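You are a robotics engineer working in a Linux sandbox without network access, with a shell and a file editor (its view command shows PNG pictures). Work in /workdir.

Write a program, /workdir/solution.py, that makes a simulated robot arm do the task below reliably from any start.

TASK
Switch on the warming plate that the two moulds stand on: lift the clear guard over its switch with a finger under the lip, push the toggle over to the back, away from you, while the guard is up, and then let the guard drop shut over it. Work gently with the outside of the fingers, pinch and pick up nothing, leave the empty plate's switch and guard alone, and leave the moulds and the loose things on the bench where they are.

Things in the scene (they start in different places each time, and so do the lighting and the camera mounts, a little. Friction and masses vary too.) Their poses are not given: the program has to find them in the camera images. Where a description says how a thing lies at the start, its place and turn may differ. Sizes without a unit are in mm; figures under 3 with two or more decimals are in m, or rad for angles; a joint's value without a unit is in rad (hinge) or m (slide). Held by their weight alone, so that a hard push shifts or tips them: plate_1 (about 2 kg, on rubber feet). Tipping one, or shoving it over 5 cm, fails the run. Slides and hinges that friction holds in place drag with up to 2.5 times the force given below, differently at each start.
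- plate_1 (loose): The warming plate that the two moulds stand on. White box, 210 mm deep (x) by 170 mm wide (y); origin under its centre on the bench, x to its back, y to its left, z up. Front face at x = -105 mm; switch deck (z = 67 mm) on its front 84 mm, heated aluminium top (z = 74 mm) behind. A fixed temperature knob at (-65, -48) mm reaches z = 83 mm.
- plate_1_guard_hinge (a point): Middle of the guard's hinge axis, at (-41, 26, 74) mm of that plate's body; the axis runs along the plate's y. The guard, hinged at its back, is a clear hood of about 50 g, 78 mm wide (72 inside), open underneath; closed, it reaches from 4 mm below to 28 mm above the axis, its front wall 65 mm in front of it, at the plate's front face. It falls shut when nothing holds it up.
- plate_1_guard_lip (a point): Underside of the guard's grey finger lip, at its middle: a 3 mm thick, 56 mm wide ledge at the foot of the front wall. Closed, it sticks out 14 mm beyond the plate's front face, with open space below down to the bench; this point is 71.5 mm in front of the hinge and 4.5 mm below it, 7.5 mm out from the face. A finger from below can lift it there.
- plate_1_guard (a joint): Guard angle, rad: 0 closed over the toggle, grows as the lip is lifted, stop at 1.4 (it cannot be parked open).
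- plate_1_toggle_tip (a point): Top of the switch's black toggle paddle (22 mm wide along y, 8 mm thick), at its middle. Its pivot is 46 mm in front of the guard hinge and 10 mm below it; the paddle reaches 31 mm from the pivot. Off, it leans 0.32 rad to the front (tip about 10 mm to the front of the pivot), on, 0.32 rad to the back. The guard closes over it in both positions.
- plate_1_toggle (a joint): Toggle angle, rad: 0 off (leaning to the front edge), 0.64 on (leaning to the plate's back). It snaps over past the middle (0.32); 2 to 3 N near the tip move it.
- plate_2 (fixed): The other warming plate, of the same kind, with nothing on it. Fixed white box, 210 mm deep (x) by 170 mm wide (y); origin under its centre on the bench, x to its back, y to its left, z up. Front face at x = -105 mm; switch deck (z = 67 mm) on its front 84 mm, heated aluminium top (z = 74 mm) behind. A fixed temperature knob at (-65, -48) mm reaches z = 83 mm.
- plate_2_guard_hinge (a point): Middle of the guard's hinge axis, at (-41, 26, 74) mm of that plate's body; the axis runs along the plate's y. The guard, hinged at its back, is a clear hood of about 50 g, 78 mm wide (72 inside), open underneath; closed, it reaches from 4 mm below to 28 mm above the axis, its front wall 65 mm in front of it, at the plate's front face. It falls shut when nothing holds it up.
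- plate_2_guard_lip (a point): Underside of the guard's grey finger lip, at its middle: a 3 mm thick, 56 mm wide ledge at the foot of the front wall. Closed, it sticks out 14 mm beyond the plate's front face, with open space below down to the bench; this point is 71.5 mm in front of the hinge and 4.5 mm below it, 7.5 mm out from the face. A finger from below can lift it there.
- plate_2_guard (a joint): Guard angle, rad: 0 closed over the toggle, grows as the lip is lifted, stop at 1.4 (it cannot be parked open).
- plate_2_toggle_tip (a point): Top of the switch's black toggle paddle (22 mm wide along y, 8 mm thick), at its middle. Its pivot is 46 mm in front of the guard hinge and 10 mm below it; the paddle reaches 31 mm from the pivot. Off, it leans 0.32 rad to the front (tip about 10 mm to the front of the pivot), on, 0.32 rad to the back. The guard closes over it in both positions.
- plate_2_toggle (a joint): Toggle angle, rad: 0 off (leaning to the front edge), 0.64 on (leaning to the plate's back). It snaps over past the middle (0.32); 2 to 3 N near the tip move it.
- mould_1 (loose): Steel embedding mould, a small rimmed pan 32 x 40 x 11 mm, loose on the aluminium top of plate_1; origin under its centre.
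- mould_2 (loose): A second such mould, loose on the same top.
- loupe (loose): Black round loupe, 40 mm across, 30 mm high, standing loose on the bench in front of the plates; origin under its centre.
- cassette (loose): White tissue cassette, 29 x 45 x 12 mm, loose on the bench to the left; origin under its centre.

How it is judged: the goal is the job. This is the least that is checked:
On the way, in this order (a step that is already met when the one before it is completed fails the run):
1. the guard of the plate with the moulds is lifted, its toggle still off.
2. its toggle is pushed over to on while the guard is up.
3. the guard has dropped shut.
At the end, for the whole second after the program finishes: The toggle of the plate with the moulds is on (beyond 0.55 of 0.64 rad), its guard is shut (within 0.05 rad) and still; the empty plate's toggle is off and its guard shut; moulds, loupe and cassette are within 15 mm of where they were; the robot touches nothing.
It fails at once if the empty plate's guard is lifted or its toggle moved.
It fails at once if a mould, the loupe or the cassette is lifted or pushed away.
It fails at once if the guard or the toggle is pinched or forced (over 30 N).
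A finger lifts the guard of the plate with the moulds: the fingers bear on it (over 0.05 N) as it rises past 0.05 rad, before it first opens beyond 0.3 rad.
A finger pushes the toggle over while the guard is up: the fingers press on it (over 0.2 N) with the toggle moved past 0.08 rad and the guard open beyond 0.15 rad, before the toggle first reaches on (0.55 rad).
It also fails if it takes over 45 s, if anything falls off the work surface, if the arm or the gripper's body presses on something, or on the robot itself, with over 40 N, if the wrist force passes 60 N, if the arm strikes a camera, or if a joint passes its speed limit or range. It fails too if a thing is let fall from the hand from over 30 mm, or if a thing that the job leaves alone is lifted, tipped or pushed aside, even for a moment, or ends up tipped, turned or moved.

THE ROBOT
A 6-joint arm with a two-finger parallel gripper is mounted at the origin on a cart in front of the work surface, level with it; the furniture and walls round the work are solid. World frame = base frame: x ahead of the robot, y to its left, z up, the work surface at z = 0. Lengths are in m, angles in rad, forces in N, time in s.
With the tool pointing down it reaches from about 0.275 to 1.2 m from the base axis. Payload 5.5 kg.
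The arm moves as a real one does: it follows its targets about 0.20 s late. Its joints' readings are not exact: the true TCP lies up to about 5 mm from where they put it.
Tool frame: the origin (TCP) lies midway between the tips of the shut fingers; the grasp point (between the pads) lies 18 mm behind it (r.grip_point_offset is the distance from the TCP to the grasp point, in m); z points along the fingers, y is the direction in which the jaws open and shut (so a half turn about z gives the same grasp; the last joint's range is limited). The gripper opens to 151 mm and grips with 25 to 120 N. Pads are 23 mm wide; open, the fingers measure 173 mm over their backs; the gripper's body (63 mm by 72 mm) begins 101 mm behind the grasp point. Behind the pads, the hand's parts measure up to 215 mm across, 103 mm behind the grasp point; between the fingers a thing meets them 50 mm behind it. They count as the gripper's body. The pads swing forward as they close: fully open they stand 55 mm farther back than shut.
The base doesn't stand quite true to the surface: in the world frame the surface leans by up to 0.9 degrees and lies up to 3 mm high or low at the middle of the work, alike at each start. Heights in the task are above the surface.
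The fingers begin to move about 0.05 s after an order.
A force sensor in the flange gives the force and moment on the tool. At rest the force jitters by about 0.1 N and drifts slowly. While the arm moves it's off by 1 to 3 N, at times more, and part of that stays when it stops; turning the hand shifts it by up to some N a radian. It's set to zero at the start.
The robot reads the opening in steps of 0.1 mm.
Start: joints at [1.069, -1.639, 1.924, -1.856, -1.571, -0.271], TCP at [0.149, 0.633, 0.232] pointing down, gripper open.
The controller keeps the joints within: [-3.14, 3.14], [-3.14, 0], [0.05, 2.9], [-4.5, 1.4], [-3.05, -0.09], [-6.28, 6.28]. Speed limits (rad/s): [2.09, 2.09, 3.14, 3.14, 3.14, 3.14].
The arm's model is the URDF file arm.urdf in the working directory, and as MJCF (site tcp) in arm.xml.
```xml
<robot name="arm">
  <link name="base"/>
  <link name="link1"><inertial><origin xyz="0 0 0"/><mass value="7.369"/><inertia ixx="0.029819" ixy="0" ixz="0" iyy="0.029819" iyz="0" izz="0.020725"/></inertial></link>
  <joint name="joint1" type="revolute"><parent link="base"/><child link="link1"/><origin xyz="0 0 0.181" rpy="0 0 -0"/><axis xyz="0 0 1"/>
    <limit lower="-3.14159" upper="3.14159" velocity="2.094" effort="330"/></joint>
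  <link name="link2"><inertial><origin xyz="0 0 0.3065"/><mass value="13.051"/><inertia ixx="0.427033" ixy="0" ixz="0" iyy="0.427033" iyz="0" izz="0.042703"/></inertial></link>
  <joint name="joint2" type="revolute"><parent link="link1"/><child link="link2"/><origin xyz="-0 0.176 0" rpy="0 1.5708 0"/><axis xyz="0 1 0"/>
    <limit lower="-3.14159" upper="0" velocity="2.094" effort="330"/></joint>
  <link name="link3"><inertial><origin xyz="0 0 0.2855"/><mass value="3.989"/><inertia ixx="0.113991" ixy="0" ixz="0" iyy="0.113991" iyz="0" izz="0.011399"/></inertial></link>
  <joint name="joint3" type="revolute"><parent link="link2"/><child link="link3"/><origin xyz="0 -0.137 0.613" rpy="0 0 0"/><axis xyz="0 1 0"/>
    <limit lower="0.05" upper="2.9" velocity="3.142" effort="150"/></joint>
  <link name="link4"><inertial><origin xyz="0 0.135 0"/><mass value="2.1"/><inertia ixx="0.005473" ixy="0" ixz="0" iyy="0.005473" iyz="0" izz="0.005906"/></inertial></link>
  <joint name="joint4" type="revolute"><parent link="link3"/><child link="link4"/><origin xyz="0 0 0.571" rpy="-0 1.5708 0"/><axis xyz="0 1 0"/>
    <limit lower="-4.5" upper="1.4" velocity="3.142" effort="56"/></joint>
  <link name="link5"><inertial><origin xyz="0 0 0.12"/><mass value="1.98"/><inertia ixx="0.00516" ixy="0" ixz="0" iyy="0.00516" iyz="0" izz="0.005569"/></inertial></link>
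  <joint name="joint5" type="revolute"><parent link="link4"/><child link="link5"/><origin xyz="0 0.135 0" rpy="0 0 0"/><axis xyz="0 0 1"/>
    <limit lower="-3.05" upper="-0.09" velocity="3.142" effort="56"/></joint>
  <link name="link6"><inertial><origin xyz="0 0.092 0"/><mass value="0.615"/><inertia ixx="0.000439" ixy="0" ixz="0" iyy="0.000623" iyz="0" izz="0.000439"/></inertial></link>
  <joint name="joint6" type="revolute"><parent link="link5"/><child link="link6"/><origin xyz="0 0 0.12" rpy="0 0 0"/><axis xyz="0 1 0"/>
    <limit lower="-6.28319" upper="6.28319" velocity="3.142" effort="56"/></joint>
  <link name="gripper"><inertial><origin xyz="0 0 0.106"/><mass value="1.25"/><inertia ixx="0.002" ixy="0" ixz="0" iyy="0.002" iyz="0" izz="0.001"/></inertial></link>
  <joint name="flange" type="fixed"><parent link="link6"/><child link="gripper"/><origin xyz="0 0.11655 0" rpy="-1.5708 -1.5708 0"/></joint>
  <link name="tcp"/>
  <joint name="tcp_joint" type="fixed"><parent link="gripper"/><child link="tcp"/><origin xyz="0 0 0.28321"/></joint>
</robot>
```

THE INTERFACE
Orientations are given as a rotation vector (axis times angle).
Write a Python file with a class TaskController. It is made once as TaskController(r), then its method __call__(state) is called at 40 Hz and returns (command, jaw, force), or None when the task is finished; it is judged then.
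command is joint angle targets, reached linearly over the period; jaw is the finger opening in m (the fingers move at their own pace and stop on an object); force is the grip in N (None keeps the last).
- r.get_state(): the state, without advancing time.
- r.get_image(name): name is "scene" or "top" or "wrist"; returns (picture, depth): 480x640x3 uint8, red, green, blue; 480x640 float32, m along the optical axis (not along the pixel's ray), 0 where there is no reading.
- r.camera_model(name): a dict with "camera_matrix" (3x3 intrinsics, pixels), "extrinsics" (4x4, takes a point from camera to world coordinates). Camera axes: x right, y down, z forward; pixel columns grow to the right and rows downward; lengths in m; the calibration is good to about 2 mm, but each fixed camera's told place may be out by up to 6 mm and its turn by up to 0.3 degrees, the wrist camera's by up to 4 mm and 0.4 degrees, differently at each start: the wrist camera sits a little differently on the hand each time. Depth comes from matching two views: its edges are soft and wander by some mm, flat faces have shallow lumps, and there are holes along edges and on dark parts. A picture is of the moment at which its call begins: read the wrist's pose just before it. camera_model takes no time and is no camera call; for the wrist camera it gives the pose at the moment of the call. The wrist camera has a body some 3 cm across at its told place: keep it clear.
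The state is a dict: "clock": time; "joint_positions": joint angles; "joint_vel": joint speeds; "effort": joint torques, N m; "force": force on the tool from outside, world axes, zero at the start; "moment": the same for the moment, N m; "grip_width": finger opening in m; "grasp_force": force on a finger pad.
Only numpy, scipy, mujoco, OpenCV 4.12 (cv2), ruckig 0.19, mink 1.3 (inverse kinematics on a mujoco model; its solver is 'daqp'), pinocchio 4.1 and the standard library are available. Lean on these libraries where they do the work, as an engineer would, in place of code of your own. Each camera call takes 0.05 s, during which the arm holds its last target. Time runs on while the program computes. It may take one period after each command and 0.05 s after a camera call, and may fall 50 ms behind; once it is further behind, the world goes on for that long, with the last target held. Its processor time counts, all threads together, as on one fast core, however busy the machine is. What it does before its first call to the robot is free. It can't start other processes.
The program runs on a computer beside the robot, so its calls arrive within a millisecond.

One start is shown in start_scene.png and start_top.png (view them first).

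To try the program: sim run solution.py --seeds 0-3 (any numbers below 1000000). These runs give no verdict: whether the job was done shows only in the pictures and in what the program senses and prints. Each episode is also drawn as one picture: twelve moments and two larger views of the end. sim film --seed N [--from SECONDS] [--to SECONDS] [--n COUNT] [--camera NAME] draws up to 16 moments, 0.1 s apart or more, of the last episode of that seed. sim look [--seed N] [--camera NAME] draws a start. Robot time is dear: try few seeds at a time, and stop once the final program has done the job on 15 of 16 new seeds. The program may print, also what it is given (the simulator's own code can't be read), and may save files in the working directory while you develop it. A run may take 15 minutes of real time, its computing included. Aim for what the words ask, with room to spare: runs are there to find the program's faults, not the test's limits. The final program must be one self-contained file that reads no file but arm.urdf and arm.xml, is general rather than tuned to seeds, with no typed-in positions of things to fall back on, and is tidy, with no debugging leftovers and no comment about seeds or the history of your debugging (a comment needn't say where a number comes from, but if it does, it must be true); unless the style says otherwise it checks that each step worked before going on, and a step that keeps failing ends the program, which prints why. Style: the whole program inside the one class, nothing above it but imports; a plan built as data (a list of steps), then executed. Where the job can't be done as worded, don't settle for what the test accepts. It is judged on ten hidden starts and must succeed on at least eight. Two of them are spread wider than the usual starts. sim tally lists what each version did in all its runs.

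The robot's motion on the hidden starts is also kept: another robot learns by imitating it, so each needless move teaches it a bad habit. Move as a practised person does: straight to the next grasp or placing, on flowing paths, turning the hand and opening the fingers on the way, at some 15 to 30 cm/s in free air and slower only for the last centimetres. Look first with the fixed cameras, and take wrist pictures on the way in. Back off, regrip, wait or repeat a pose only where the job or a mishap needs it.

View /workdir/start_scene.png

View /workdir/start_top.png

```bash
cd /workdir; ls -la; cat arm.xml; sim --help; nproc
```

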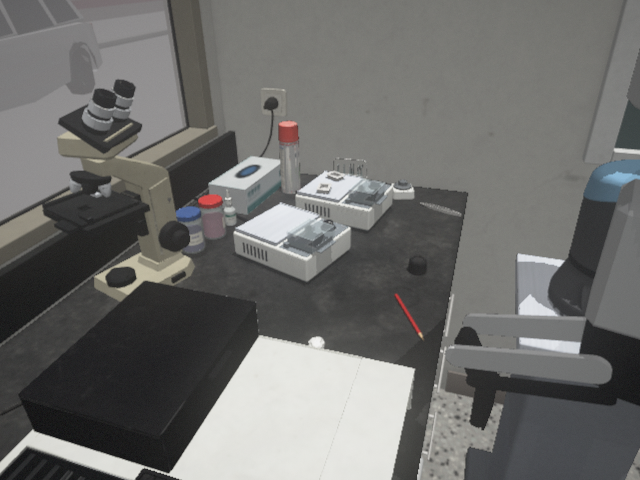

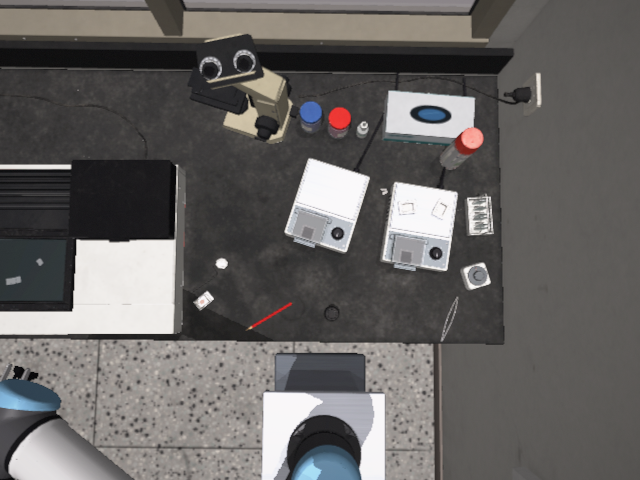

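```text
total 784
drwxr-xr-x  3 agent agent   4096 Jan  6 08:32 .
drwxr-xr-x 23 root  root    4096 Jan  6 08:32 ..
-rw-r--r--  1 agent agent   2863 Jan  1  1970 arm.urdf
-rw-r--r--  1 agent agent   1917 Jan  1  1970 arm.xml
drwxr-xr-x  2 agent agent   4096 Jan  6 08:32 pics
-rw-r--r--  1 agent agent 408187 Jan  1  1970 start_scene.png
-rw-r--r--  1 agent agent 369805 Jan  1  1970 start_top.png
<mujoco model="arm">
  <compiler angle="radian" eulerseq="XYZ"/>
  <worldbody>
    <body name="link1" pos="0 0 0.181" euler="0 0 -0">
      <joint name="joint1" axis="0 0 1" range="-3.14159 3.14159" armature="7.42"/>
      <inertial pos="0 0 0" mass="7.369" fullinertia="0.029819 0.029819 0.020725 0 0 0"/>
      <body name="link2" pos="-0 0.176 0" euler="0 1.5708 0">
        <joint name="joint2" axis="0 1 0" range="-3.14159 0" armature="7.43"/>
        <inertial pos="0 0 0.3065" mass="13.051" fullinertia="0.427033 0.427033 0.042703 0 0 0"/>
        <body name="link3" pos="0 -0.137 0.613" euler="0 0 0">
          <joint name="joint3" axis="0 1 0" range="0.05 2.9" armature="2.79"/>
          <inertial pos="0 0 0.2855" mass="3.989" fullinertia="0.113991 0.113991 0.011399 0 0 0"/>
          <body name="link4" pos="0 0 0.571" euler="-0 1.5708 0">
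            <joint name="joint4" axis="0 1 0" range="-4.5 1.4" armature="0.85"/>
            <inertial pos="0 0.135 0" mass="2.1" fullinertia="0.005473 0.005473 0.005906 0 0 0"/>
            <body name="link5" pos="0 0.135 0" euler="0 0 0">
              <joint name="joint5" axis="0 0 1" range="-3.05 -0.09" armature="0.842"/>
              <inertial pos="0 0 0.12" mass="1.98" fullinertia="0.00516 0.00516 0.005569 0 0 0"/>
              <body name="link6" pos="0 0 0.12" euler="0 0 0">
                <joint name="joint6" axis="0 1 0" range="-6.28319 6.28319" armature="0.833"/>
                <inertial pos="0 0.092 0" mass="0.615" fullinertia="0.000439 0.000623 0.000439 0 0 0"/>
                <body name="gripper" pos="0 0.11655 0" euler="-1.5708 -1.5708 0">
                  <inertial pos="0 0 0.106" mass="1.25" diaginertia="0.002 0.002 0.001"/>
                  <site name="tcp" pos="0 0 0.28321"/>
                </body>
              </body>
            </body>
          </body>
        </body>
      </body>
    </body>
  </worldbody>
</mujoco>usage: sim [-h] {run,look,film,tally} ...

positional arguments:
  {run,look,film,tally}

options:
  -h, --help            show this help message and exit
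4
```

```bash
cd /workdir; for c in run look film tally; do sim $c --help; done; for s in 1 2 3 4 5 6; do sim look --seed $s --camera top; done; sim look --seed 1 --camera wrist; ls pics
```

```text
usage: sim run [-h] [--seeds SEEDS] [--film] program

positional arguments:
  program

options:
  -h, --help     show this help message and exit
  --seeds SEEDS
  --film
usage: sim look [-h] [--seed SEED] [--camera CAMERA]

options:
  -h, --help       show this help message and exit
  --seed SEED
  --camera CAMERA
usage: sim film [-h] [--seed SEED] [--from START] [--to STOP] [--n N]
                [--camera CAMERA]

options:
  -h, --help       show this help message and exit
  --seed SEED
  --from START
  --to STOP
  --n N
  --camera CAMERA
usage: sim tally [-h] [program]

positional arguments:
  program

options:
  -h, --help  show this help message and exit
picture: /workdir/pics/look_1.png
picture: /workdir/pics/look_2.png
picture: /workdir/pics/look_3.png
picture: /workdir/pics/look_4.png
picture: /workdir/pics/look_5.png
picture: /workdir/pics/look_6.png
picture: /workdir/pics/look_7.png
look_1.png
look_2.png
look_3.png
look_4.png
look_5.png
look_6.png
look_7.png
```

```bash
cd /workdir; python -c "
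import cv2,numpy as np
im=[cv2.imread(f'pics/look_{i}.png') for i in range(1,8)]
print([i.shape for i in im])
cv2.imwrite('m.png',np.vstack([np.hstack(im[:3]),np.hstack(im[3:6])]))"
```

View /workdir/m.png

View /workdir/pics/look_7.png

```text
[(480, 640, 3), (480, 640, 3), (480, 640, 3), (480, 640, 3), (480, 640, 3), (480, 640, 3), (480, 640, 3)]
```

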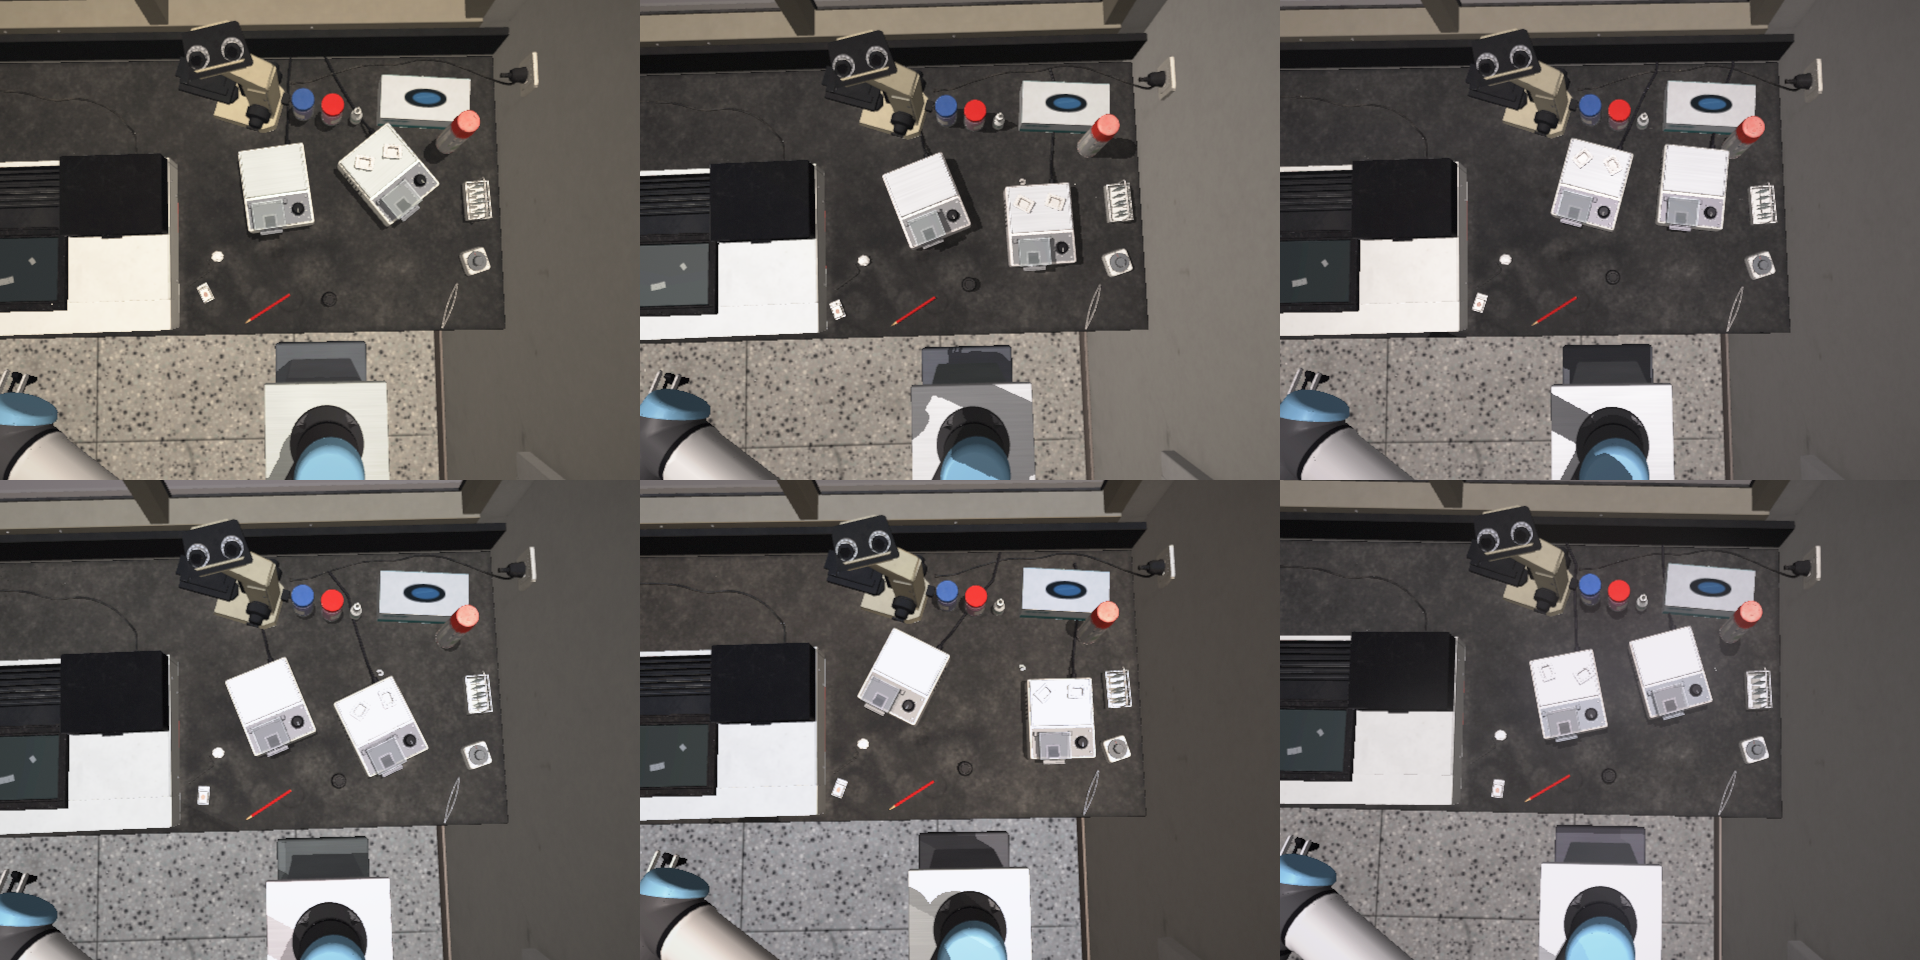

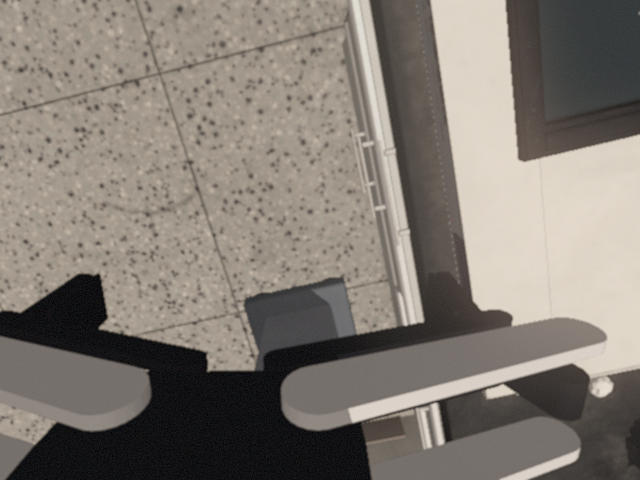

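```bash
cd /workdir; mkdir -p data; cat > grab.py <<'E'
import numpy as np, pickle, glob
class TaskController:
    def __init__(s,r):
        s.r=r; s.d={}; s.n=0
        s.id=len(glob.glob('data/g*.pkl'))
        s.q=np.array(r.get_state()['joint_positions'])
    def snap(s,k,names):
        for c in names:
            st=s.r.get_state(); m=s.r.camera_model(c); s.d[k+c]=(s.r.get_image(c),m,st)
    def __call__(s,st):
        s.n+=1
        if s.n==1: s.snap('a',['top','scene','wrist'])
        if s.n%10==0: print(st['clock'],st['grip_width'],st['force'])
        if s.n==70:
            s.snap('b',['top','scene','wrist'])
            import os
            pickle.dump(s.d,open(f'data/g{os.getpid()}_{int(abs(s.d["atop"][0][0].sum()))}.pkl','wb')); return None
        return s.q,0.0,25
E
sim run grab.py --seeds 0-3; ls -lt data
```

```text
seed 0: ran (3.33 s)
  peaks (forces smoothed over 0.04 s; joint_speed as a share of its limit): {'wrist_N': 0.25, 'joint_speed': 0.0}
  printed:
    0.375 0.130683 [-0.07175817 -0.23484542  0.13975427]
    0.625 0.08481899999999999 [-0.11109406 -0.18547954 -0.38164098]
    0.875 0.044541 [ 0.05828434 -0.05960738 -0.0697036 ]
    1.125 0.004557 [-0.05804324 -0.25185341 -0.06905341]
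    1.375 0.0 [ 0.17500903 -0.26956549  0.00334181]
    1.625 -0.0 [ 0.01820771 -0.26920328  0.18318394]
    1.875 0.0 [-0.07611286 -0.15112366  0.04150101]
seed 1: ran (3.33 s)
  peaks (forces smoothed over 0.04 s; joint_speed as a share of its limit): {'wrist_N': 0.25, 'joint_speed': 0.0}
  printed:
    0.375 0.130683 [-0.14165581  0.08372008 -0.13916904]
    0.625 0.08481899999999999 [ 0.15806813  0.29827206 -0.45410799]
    0.875 0.044541 [-0.18441302  0.09476123 -0.11631272]
    1.125 0.004557 [ 0.04725898  0.1881397  -0.08284868]
    1.375 -0.0 [-0.14773403  0.24222165  0.04954205]
    1.625 -0.0 [-0.08279561  0.10398899  0.16742948]
    1.875 0.0 [ 0.13073979  0.11081521 -0.07154501]
seed 2: ran (3.33 s)
  peaks (forces smoothed over 0.04 s; joint_speed as a share of its limit): {'wrist_N': 0.26, 'joint_speed': 0.0}
  printed:
    0.375 0.130683 [ 0.21076004  0.03399676 -0.17044418]
    0.625 0.08481899999999999 [ 0.1497209   0.03350608 -0.44431725]
    0.875 0.044541 [ 0.33993354  0.04985917 -0.23442593]
    1.125 0.004557 [ 0.03449074 -0.00029208 -0.12319188]
    1.375 0.0 [ 0.36037845 -0.05785492 -0.01233775]
    1.625 -0.0 [ 0.00146894 -0.15099043 -0.17248553]
    1.875 0.0 [ 0.11348419 -0.17155189 -0.03542779]
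seed 3: ran (3.33 s)
  peaks (forces smoothed over 0.04 s; joint_speed as a share of its limit): {'wrist_N': 0.25, 'joint_speed': 0.0}
  printed:
    0.375 0.130683 [-0.01115294  0.01187543 -0.04279281]
    0.625 0.08481899999999999 [-0.09792621  0.19903502 -0.31647602]
    0.875 0.044541 [ 0.16640529 -0.01322693 -0.22401815]
    1.125 0.004557 [ 0.11951744  0.09099664 -0.10947221]
    1.375 -0.0 [ 0.010364    0.00626603 -0.08190157]
    1.625 0.0 [-0.1172683   0.01325417  0.00786585]
    1.875 -0.0 [-0.07690571  0.01540169 -0.10104001]
seed 0 drawn, picture: /workdir/pics/film_4_0.png
seed 1 drawn, picture: /workdir/pics/film_4_1.png
seed 2 drawn, picture: /workdir/pics/film_4_2.png
seed 3 drawn, picture: /workdir/pics/film_4_3.png
4 run
total 50432
-rw-r--r-- 1 agent agent 12907296 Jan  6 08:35 g1022_91607551.pkl
-rw-r--r-- 1 agent agent 12907296 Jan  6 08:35 g1024_93600576.pkl
-rw-r--r-- 1 agent agent 12907296 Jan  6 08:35 g1027_95478192.pkl
-rw-r--r-- 1 agent agent 12907296 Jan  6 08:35 g1025_89107012.pkl
```

```bash
cd /workdir; cat > lib.py <<'E'
import numpy as np,cv2,pickle,glob,mujoco
np.set_printoptions(precision=4,suppress=True,linewidth=150)
M=mujoco.MjModel.from_xml_path('arm.xml');D=mujoco.MjData(M)
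def fk(q):
    D.qpos[:]=q;mujoco.mj_kinematics(M,D);T=np.eye(4);T[:3,:3]=D.site_xmat[0].reshape(3,3);T[:3,3]=D.site_xpos[0];return T
def cloud(dep,m,T=None):
    K=np.array(m['camera_matrix']);E=np.array(m['extrinsics'])
    if T is not None:E=np.linalg.inv(T)@E
    v,u=np.mgrid[:480,:640]
    P=np.stack([(u-K[0,2])/K[0,0]*dep,(v-K[1,2])/K[1,1]*dep,dep],-1)
    return P@E[:3,:3].T+E[:3,3]
def col(a,lo,hi,ok=None):
    c=cv2.applyColorMap(np.uint8(np.clip((a-lo)/(hi-lo),0,1)*255),cv2.COLORMAP_TURBO)
    if ok is not None:c[~ok]=0
    return c
E
cat > v.py <<'E'
from lib import *
fs=sorted(glob.glob('data/g*'))
for f in fs:
    d=pickle.load(open(f,'rb'))
    (im,dep),m,st=d['bwrist'];T=fk(st['joint_positions'])
    print(np.linalg.inv(T)@m['extrinsics'])
print(T)
d=pickle.load(open(fs[0],'rb'))
rows=[]
for k in ['btop','bscene','bwrist']:
    (im,dep),m,st=d[k];print(k,m)
    P=cloud(dep,m)
    rows.append(np.hstack([im[...,::-1],col(P[...,2],-.02,.3,dep>0) if k!='bwrist' else col(dep,.05,.35,dep>0)]))
cv2.imwrite('m.png',np.vstack(rows))
E
python v.py
```

View /workdir/m.png

View /workdir/pics/film_4_0.png

```text
[[-0.0015 -0.9538 -0.3004  0.081 ]
 [ 1.     -0.0018  0.0007  0.0209]
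 [-0.0012 -0.3004  0.9538 -0.2224]
 [ 0.      0.      0.      1.    ]]
[[-0.0016 -0.9538 -0.3004  0.081 ]
 [ 1.     -0.0018  0.0006  0.0208]
 [-0.0012 -0.3004  0.9538 -0.2223]
 [ 0.      0.      0.      1.    ]]
[[-0.0016 -0.9538 -0.3004  0.081 ]
 [ 1.     -0.0018  0.0007  0.0209]
 [-0.0012 -0.3004  0.9538 -0.2224]
 [ 0.      0.      0.      1.    ]]
[[-0.0015 -0.9538 -0.3005  0.081 ]
 [ 1.     -0.0018  0.0007  0.0208]
 [-0.0012 -0.3005  0.9538 -0.2223]
 [ 0.      0.      0.      1.    ]]
[[ 0.2287  0.9735  0.      0.1487]
 [ 0.9735 -0.2287  0.      0.6328]
 [ 0.      0.     -1.      0.232 ]
 [ 0.      0.      0.      1.    ]]
btop {'camera_matrix': array([[524.3089,   0.    , 315.0395],
       [  0.    , 524.3089, 237.2461],
       [  0.    ,   0.    ,   1.    ]]), 'extrinsics': array([[ 0.0027, -0.9955,  0.0951,  0.4286],
       [-1.    , -0.0026,  0.0013,  0.0424],
       [-0.001 , -0.0951, -0.9955,  1.3939],
       [ 0.    ,  0.    ,  0.    ,  1.    ]])}
bscene {'camera_matrix': array([[484.5363,   0.    , 321.782 ],
       [  0.    , 484.5363, 237.0251],
       [  0.    ,   0.    ,   1.    ]]), 'extrinsics': array([[-0.9627, -0.1158,  0.2446,  0.2708],
       [-0.2701,  0.4652, -0.843 ,  0.8741],
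       [-0.0161, -0.8776, -0.4791,  0.5702],
       [ 0.    ,  0.    ,  0.    ,  1.    ]])}
bwrist {'camera_matrix': array([[392.3768,   0.    , 315.8271],
       [  0.    , 392.3768, 235.7343],
       [  0.    ,   0.    ,   1.    ]]), 'extrinsics': array([[ 0.9731, -0.2199, -0.0681,  0.1875],
       [-0.2302, -0.9281, -0.2926,  0.7068],
       [ 0.0012,  0.3004, -0.9538,  0.4543],
       [ 0.    ,  0.    ,  0.    ,  1.    ]])}
```

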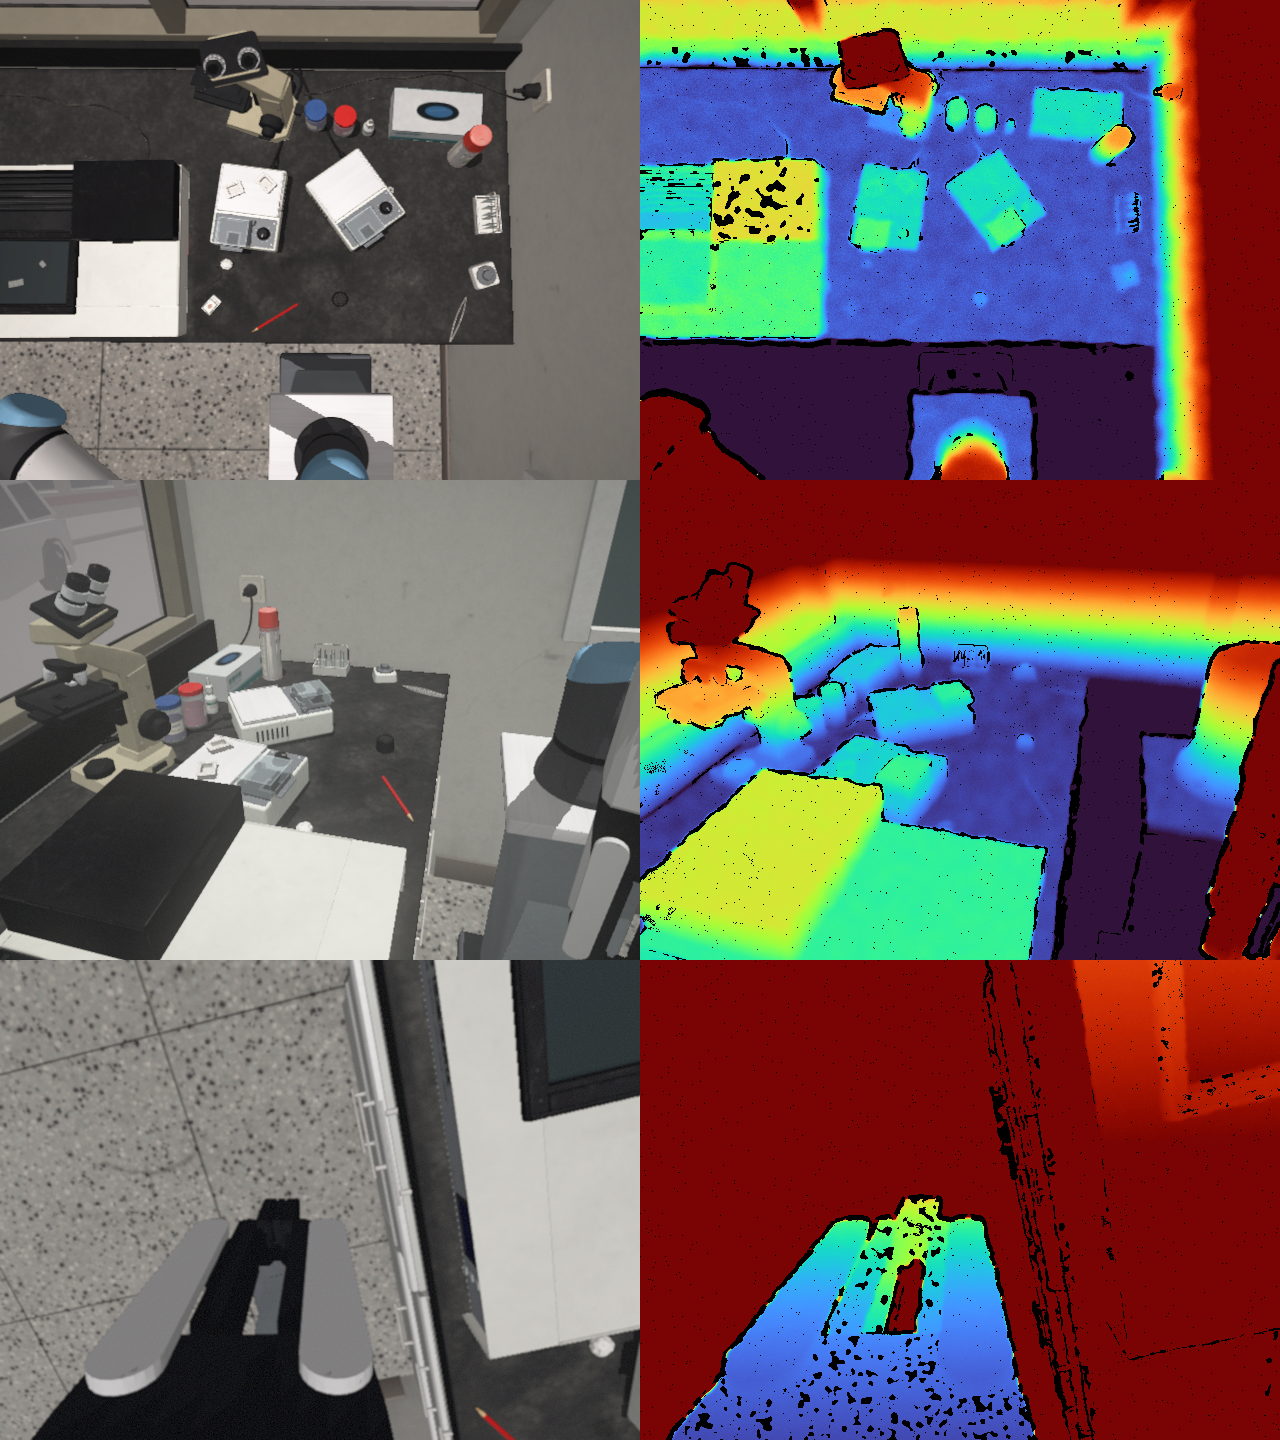

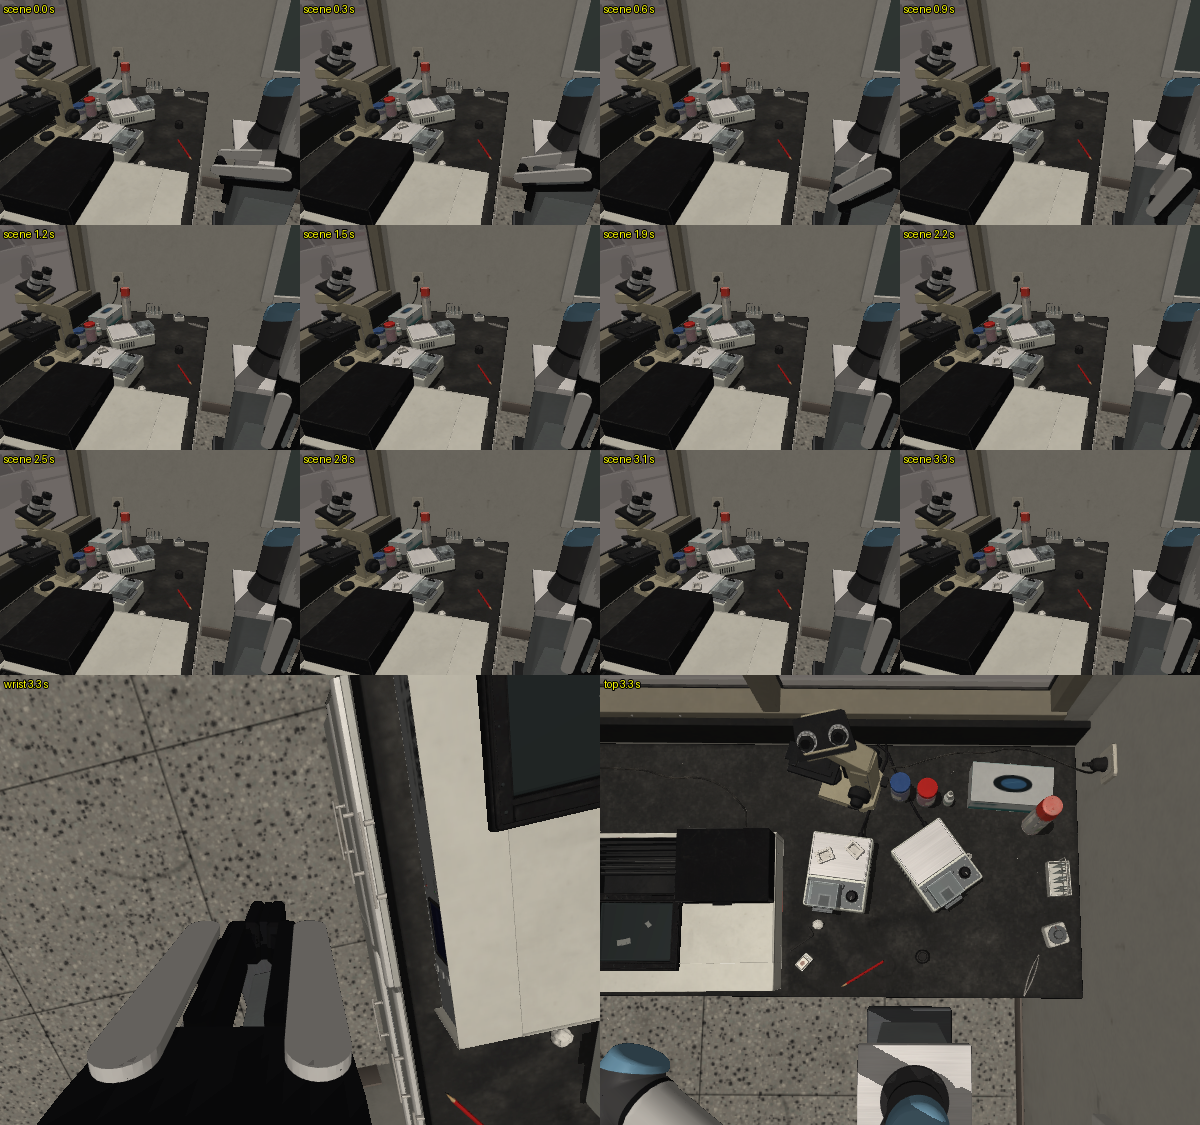

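```bash
cd /workdir; cat > v.py <<'E'
from lib import *
fs=sorted(glob.glob('data/g*'))
out=[];crops=[]
for f in fs:
    d=pickle.load(open(f,'rb'))
    (im,dep),m,st=d['bwrist'];T=fk(st['joint_positions'])
    P=cloud(dep,m,T)[(dep>0)&(dep<.28)]
    img=np.zeros((640,480,3),np.uint8)
    c=col(P[:,0][:,None],0,.04)[:,0]
    for p,cc in zip(P,c):
        cv2.circle(img,(int(240+p[1]*4000),int(40-p[2]*4000)),2,cc.tolist(),-1)
    for k in range(16): cv2.line(img,(0,40+40*k),(20,40+40*k),(255,255,255))
    cv2.line(img,(240,0),(240,640),(255,255,255))
    out.append(img)
    crops.append(cv2.resize(np.uint8(255*(im[210:330,220:340,::-1]/255.)**.5),None,fx=4,fy=4,interpolation=cv2.INTER_CUBIC))
    if f==fs[0]:
      for z in np.arange(0.005,-.15,-.005):
        s=P[(P[:,2]<z)&(P[:,2]>z-.005)]
        if len(s):print(round(z,3),len(s),np.percentile(s[:,0],[10,50,90])*1e3,np.percentile(s[:,1],[2,98])*1e3)
    (im,dep),m,st=d['btop'];P=cloud(dep,m)[dep>0]
    w=P[(P[:,1]<-.4)&(P[:,2]>.3)];print('wall',np.percentile(w[:,1],[5,50,95]))
    w=P[(P[:,1]>.2)&(P[:,2]>.08)&(P[:,2]<.25)&(P[:,0]>.2)&(P[:,0]<.45)];print('mach',np.percentile(w,[1,50,99],axis=0))
cv2.imwrite('m.png',np.vstack([np.hstack(out),np.hstack(crops)]))
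E
python v.py
```

View /workdir/m.png

```text
0.005 19 [-44.2979   5.4762   7.489 ] [-99.6131  10.3343]
0.0 26 [-70.486   -0.9209   9.4107] [-104.6815   26.2617]
-0.005 50 [-27.6819   9.7634  10.3991] [-51.3704  10.5924]
-0.01 97 [ 2.1053 10.1374 11.0031] [-15.286   10.5198]
-0.015 100 [ 0.9423 10.1991 11.1897] [-40.4732  28.2781]
-0.02 104 [-7.3891 10.3278 11.2079] [-43.2993  10.3447]
-0.025 125 [-10.4332  10.4108  11.2841] [-107.8036   38.8961]
-0.03 136 [-13.9017  10.2751  11.3312] [-39.2241  18.8045]
-0.035 408 [-10.0027   3.2438  10.8836] [-40.8256  19.3068]
-0.04 650 [-8.6917  4.3386 10.66  ] [-37.1743  12.8055]
-0.045 414 [-7.4292  3.4603 12.2549] [-18.3051  20.1981]
-0.05 352 [-10.7532   2.5304  12.656 ] [-36.9428  24.6957]
-0.055 279 [-11.1213   7.7366  14.7579] [-32.0035  28.0034]
-0.06 375 [-10.9661  12.0997  19.0423] [-31.7844  32.7009]
-0.065 602 [-10.2456  12.604   19.5986] [-32.2634  30.7316]
-0.07 663 [-10.0582  13.4286  19.7528] [-29.8041  31.2606]
-0.075 660 [-10.4042  18.4443  19.8372] [-32.1001  31.243 ]
-0.08 780 [-10.9927  15.9514  19.8996] [-29.9394  31.6093]
-0.085 909 [-10.923   13.0079  19.913 ] [-30.5205  30.9853]
-0.09 992 [-10.7281  17.2157  19.9951] [-31.8218  31.5485]
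-0.095 1009 [ 5.1734 18.9034 19.9742] [-29.7253  31.6922]
-0.1 1017 [11.1361 19.2522 19.9673] [-30.2222  31.847 ]
-0.105 1151 [11.625  19.1996 20.005 ] [-31.7418  32.5145]
-0.11 1317 [11.6328 19.2431 20.0817] [-30.6577  32.4541]
-0.115 1437 [11.8327 19.2444 20.0528] [-31.0535  32.5397]
-0.12 1647 [11.9405 19.2869 19.979 ] [-30.4843  32.4985]
-0.125 1784 [11.5867 19.3213 20.0404] [-31.0137  32.4786]
-0.13 1585 [14.2003 19.6714 20.2339] [-33.4259  32.8773]
-0.135 2814 [15.3107 19.218  20.2059] [-30.0273  32.3805]
-0.14 3510 [15.3118 18.9089 20.1103] [-29.9937  32.3785]
-0.145 4137 [15.3582 18.9002 20.0408] [-29.8896  32.6515]
wall [-0.4825 -0.479  -0.4754]
mach [[0.309  0.3757 0.0877]
 [0.3798 0.5895 0.1101]
 [0.4495 0.8091 0.1247]]
wall [-0.4787 -0.4756 -0.4723]
mach [[0.3003 0.3839 0.0853]
 [0.3746 0.5869 0.1023]
 [0.4485 0.7976 0.1175]]
wall [-0.4884 -0.4851 -0.4821]
mach [[0.3031 0.3714 0.0845]
 [0.3769 0.5884 0.1023]
 [0.4482 0.8177 0.1165]]
wall [-0.4832 -0.48   -0.4764]
mach [[0.3099 0.377  0.0866]
 [0.3791 0.5953 0.1084]
 [0.4486 0.8199 0.1251]]
```

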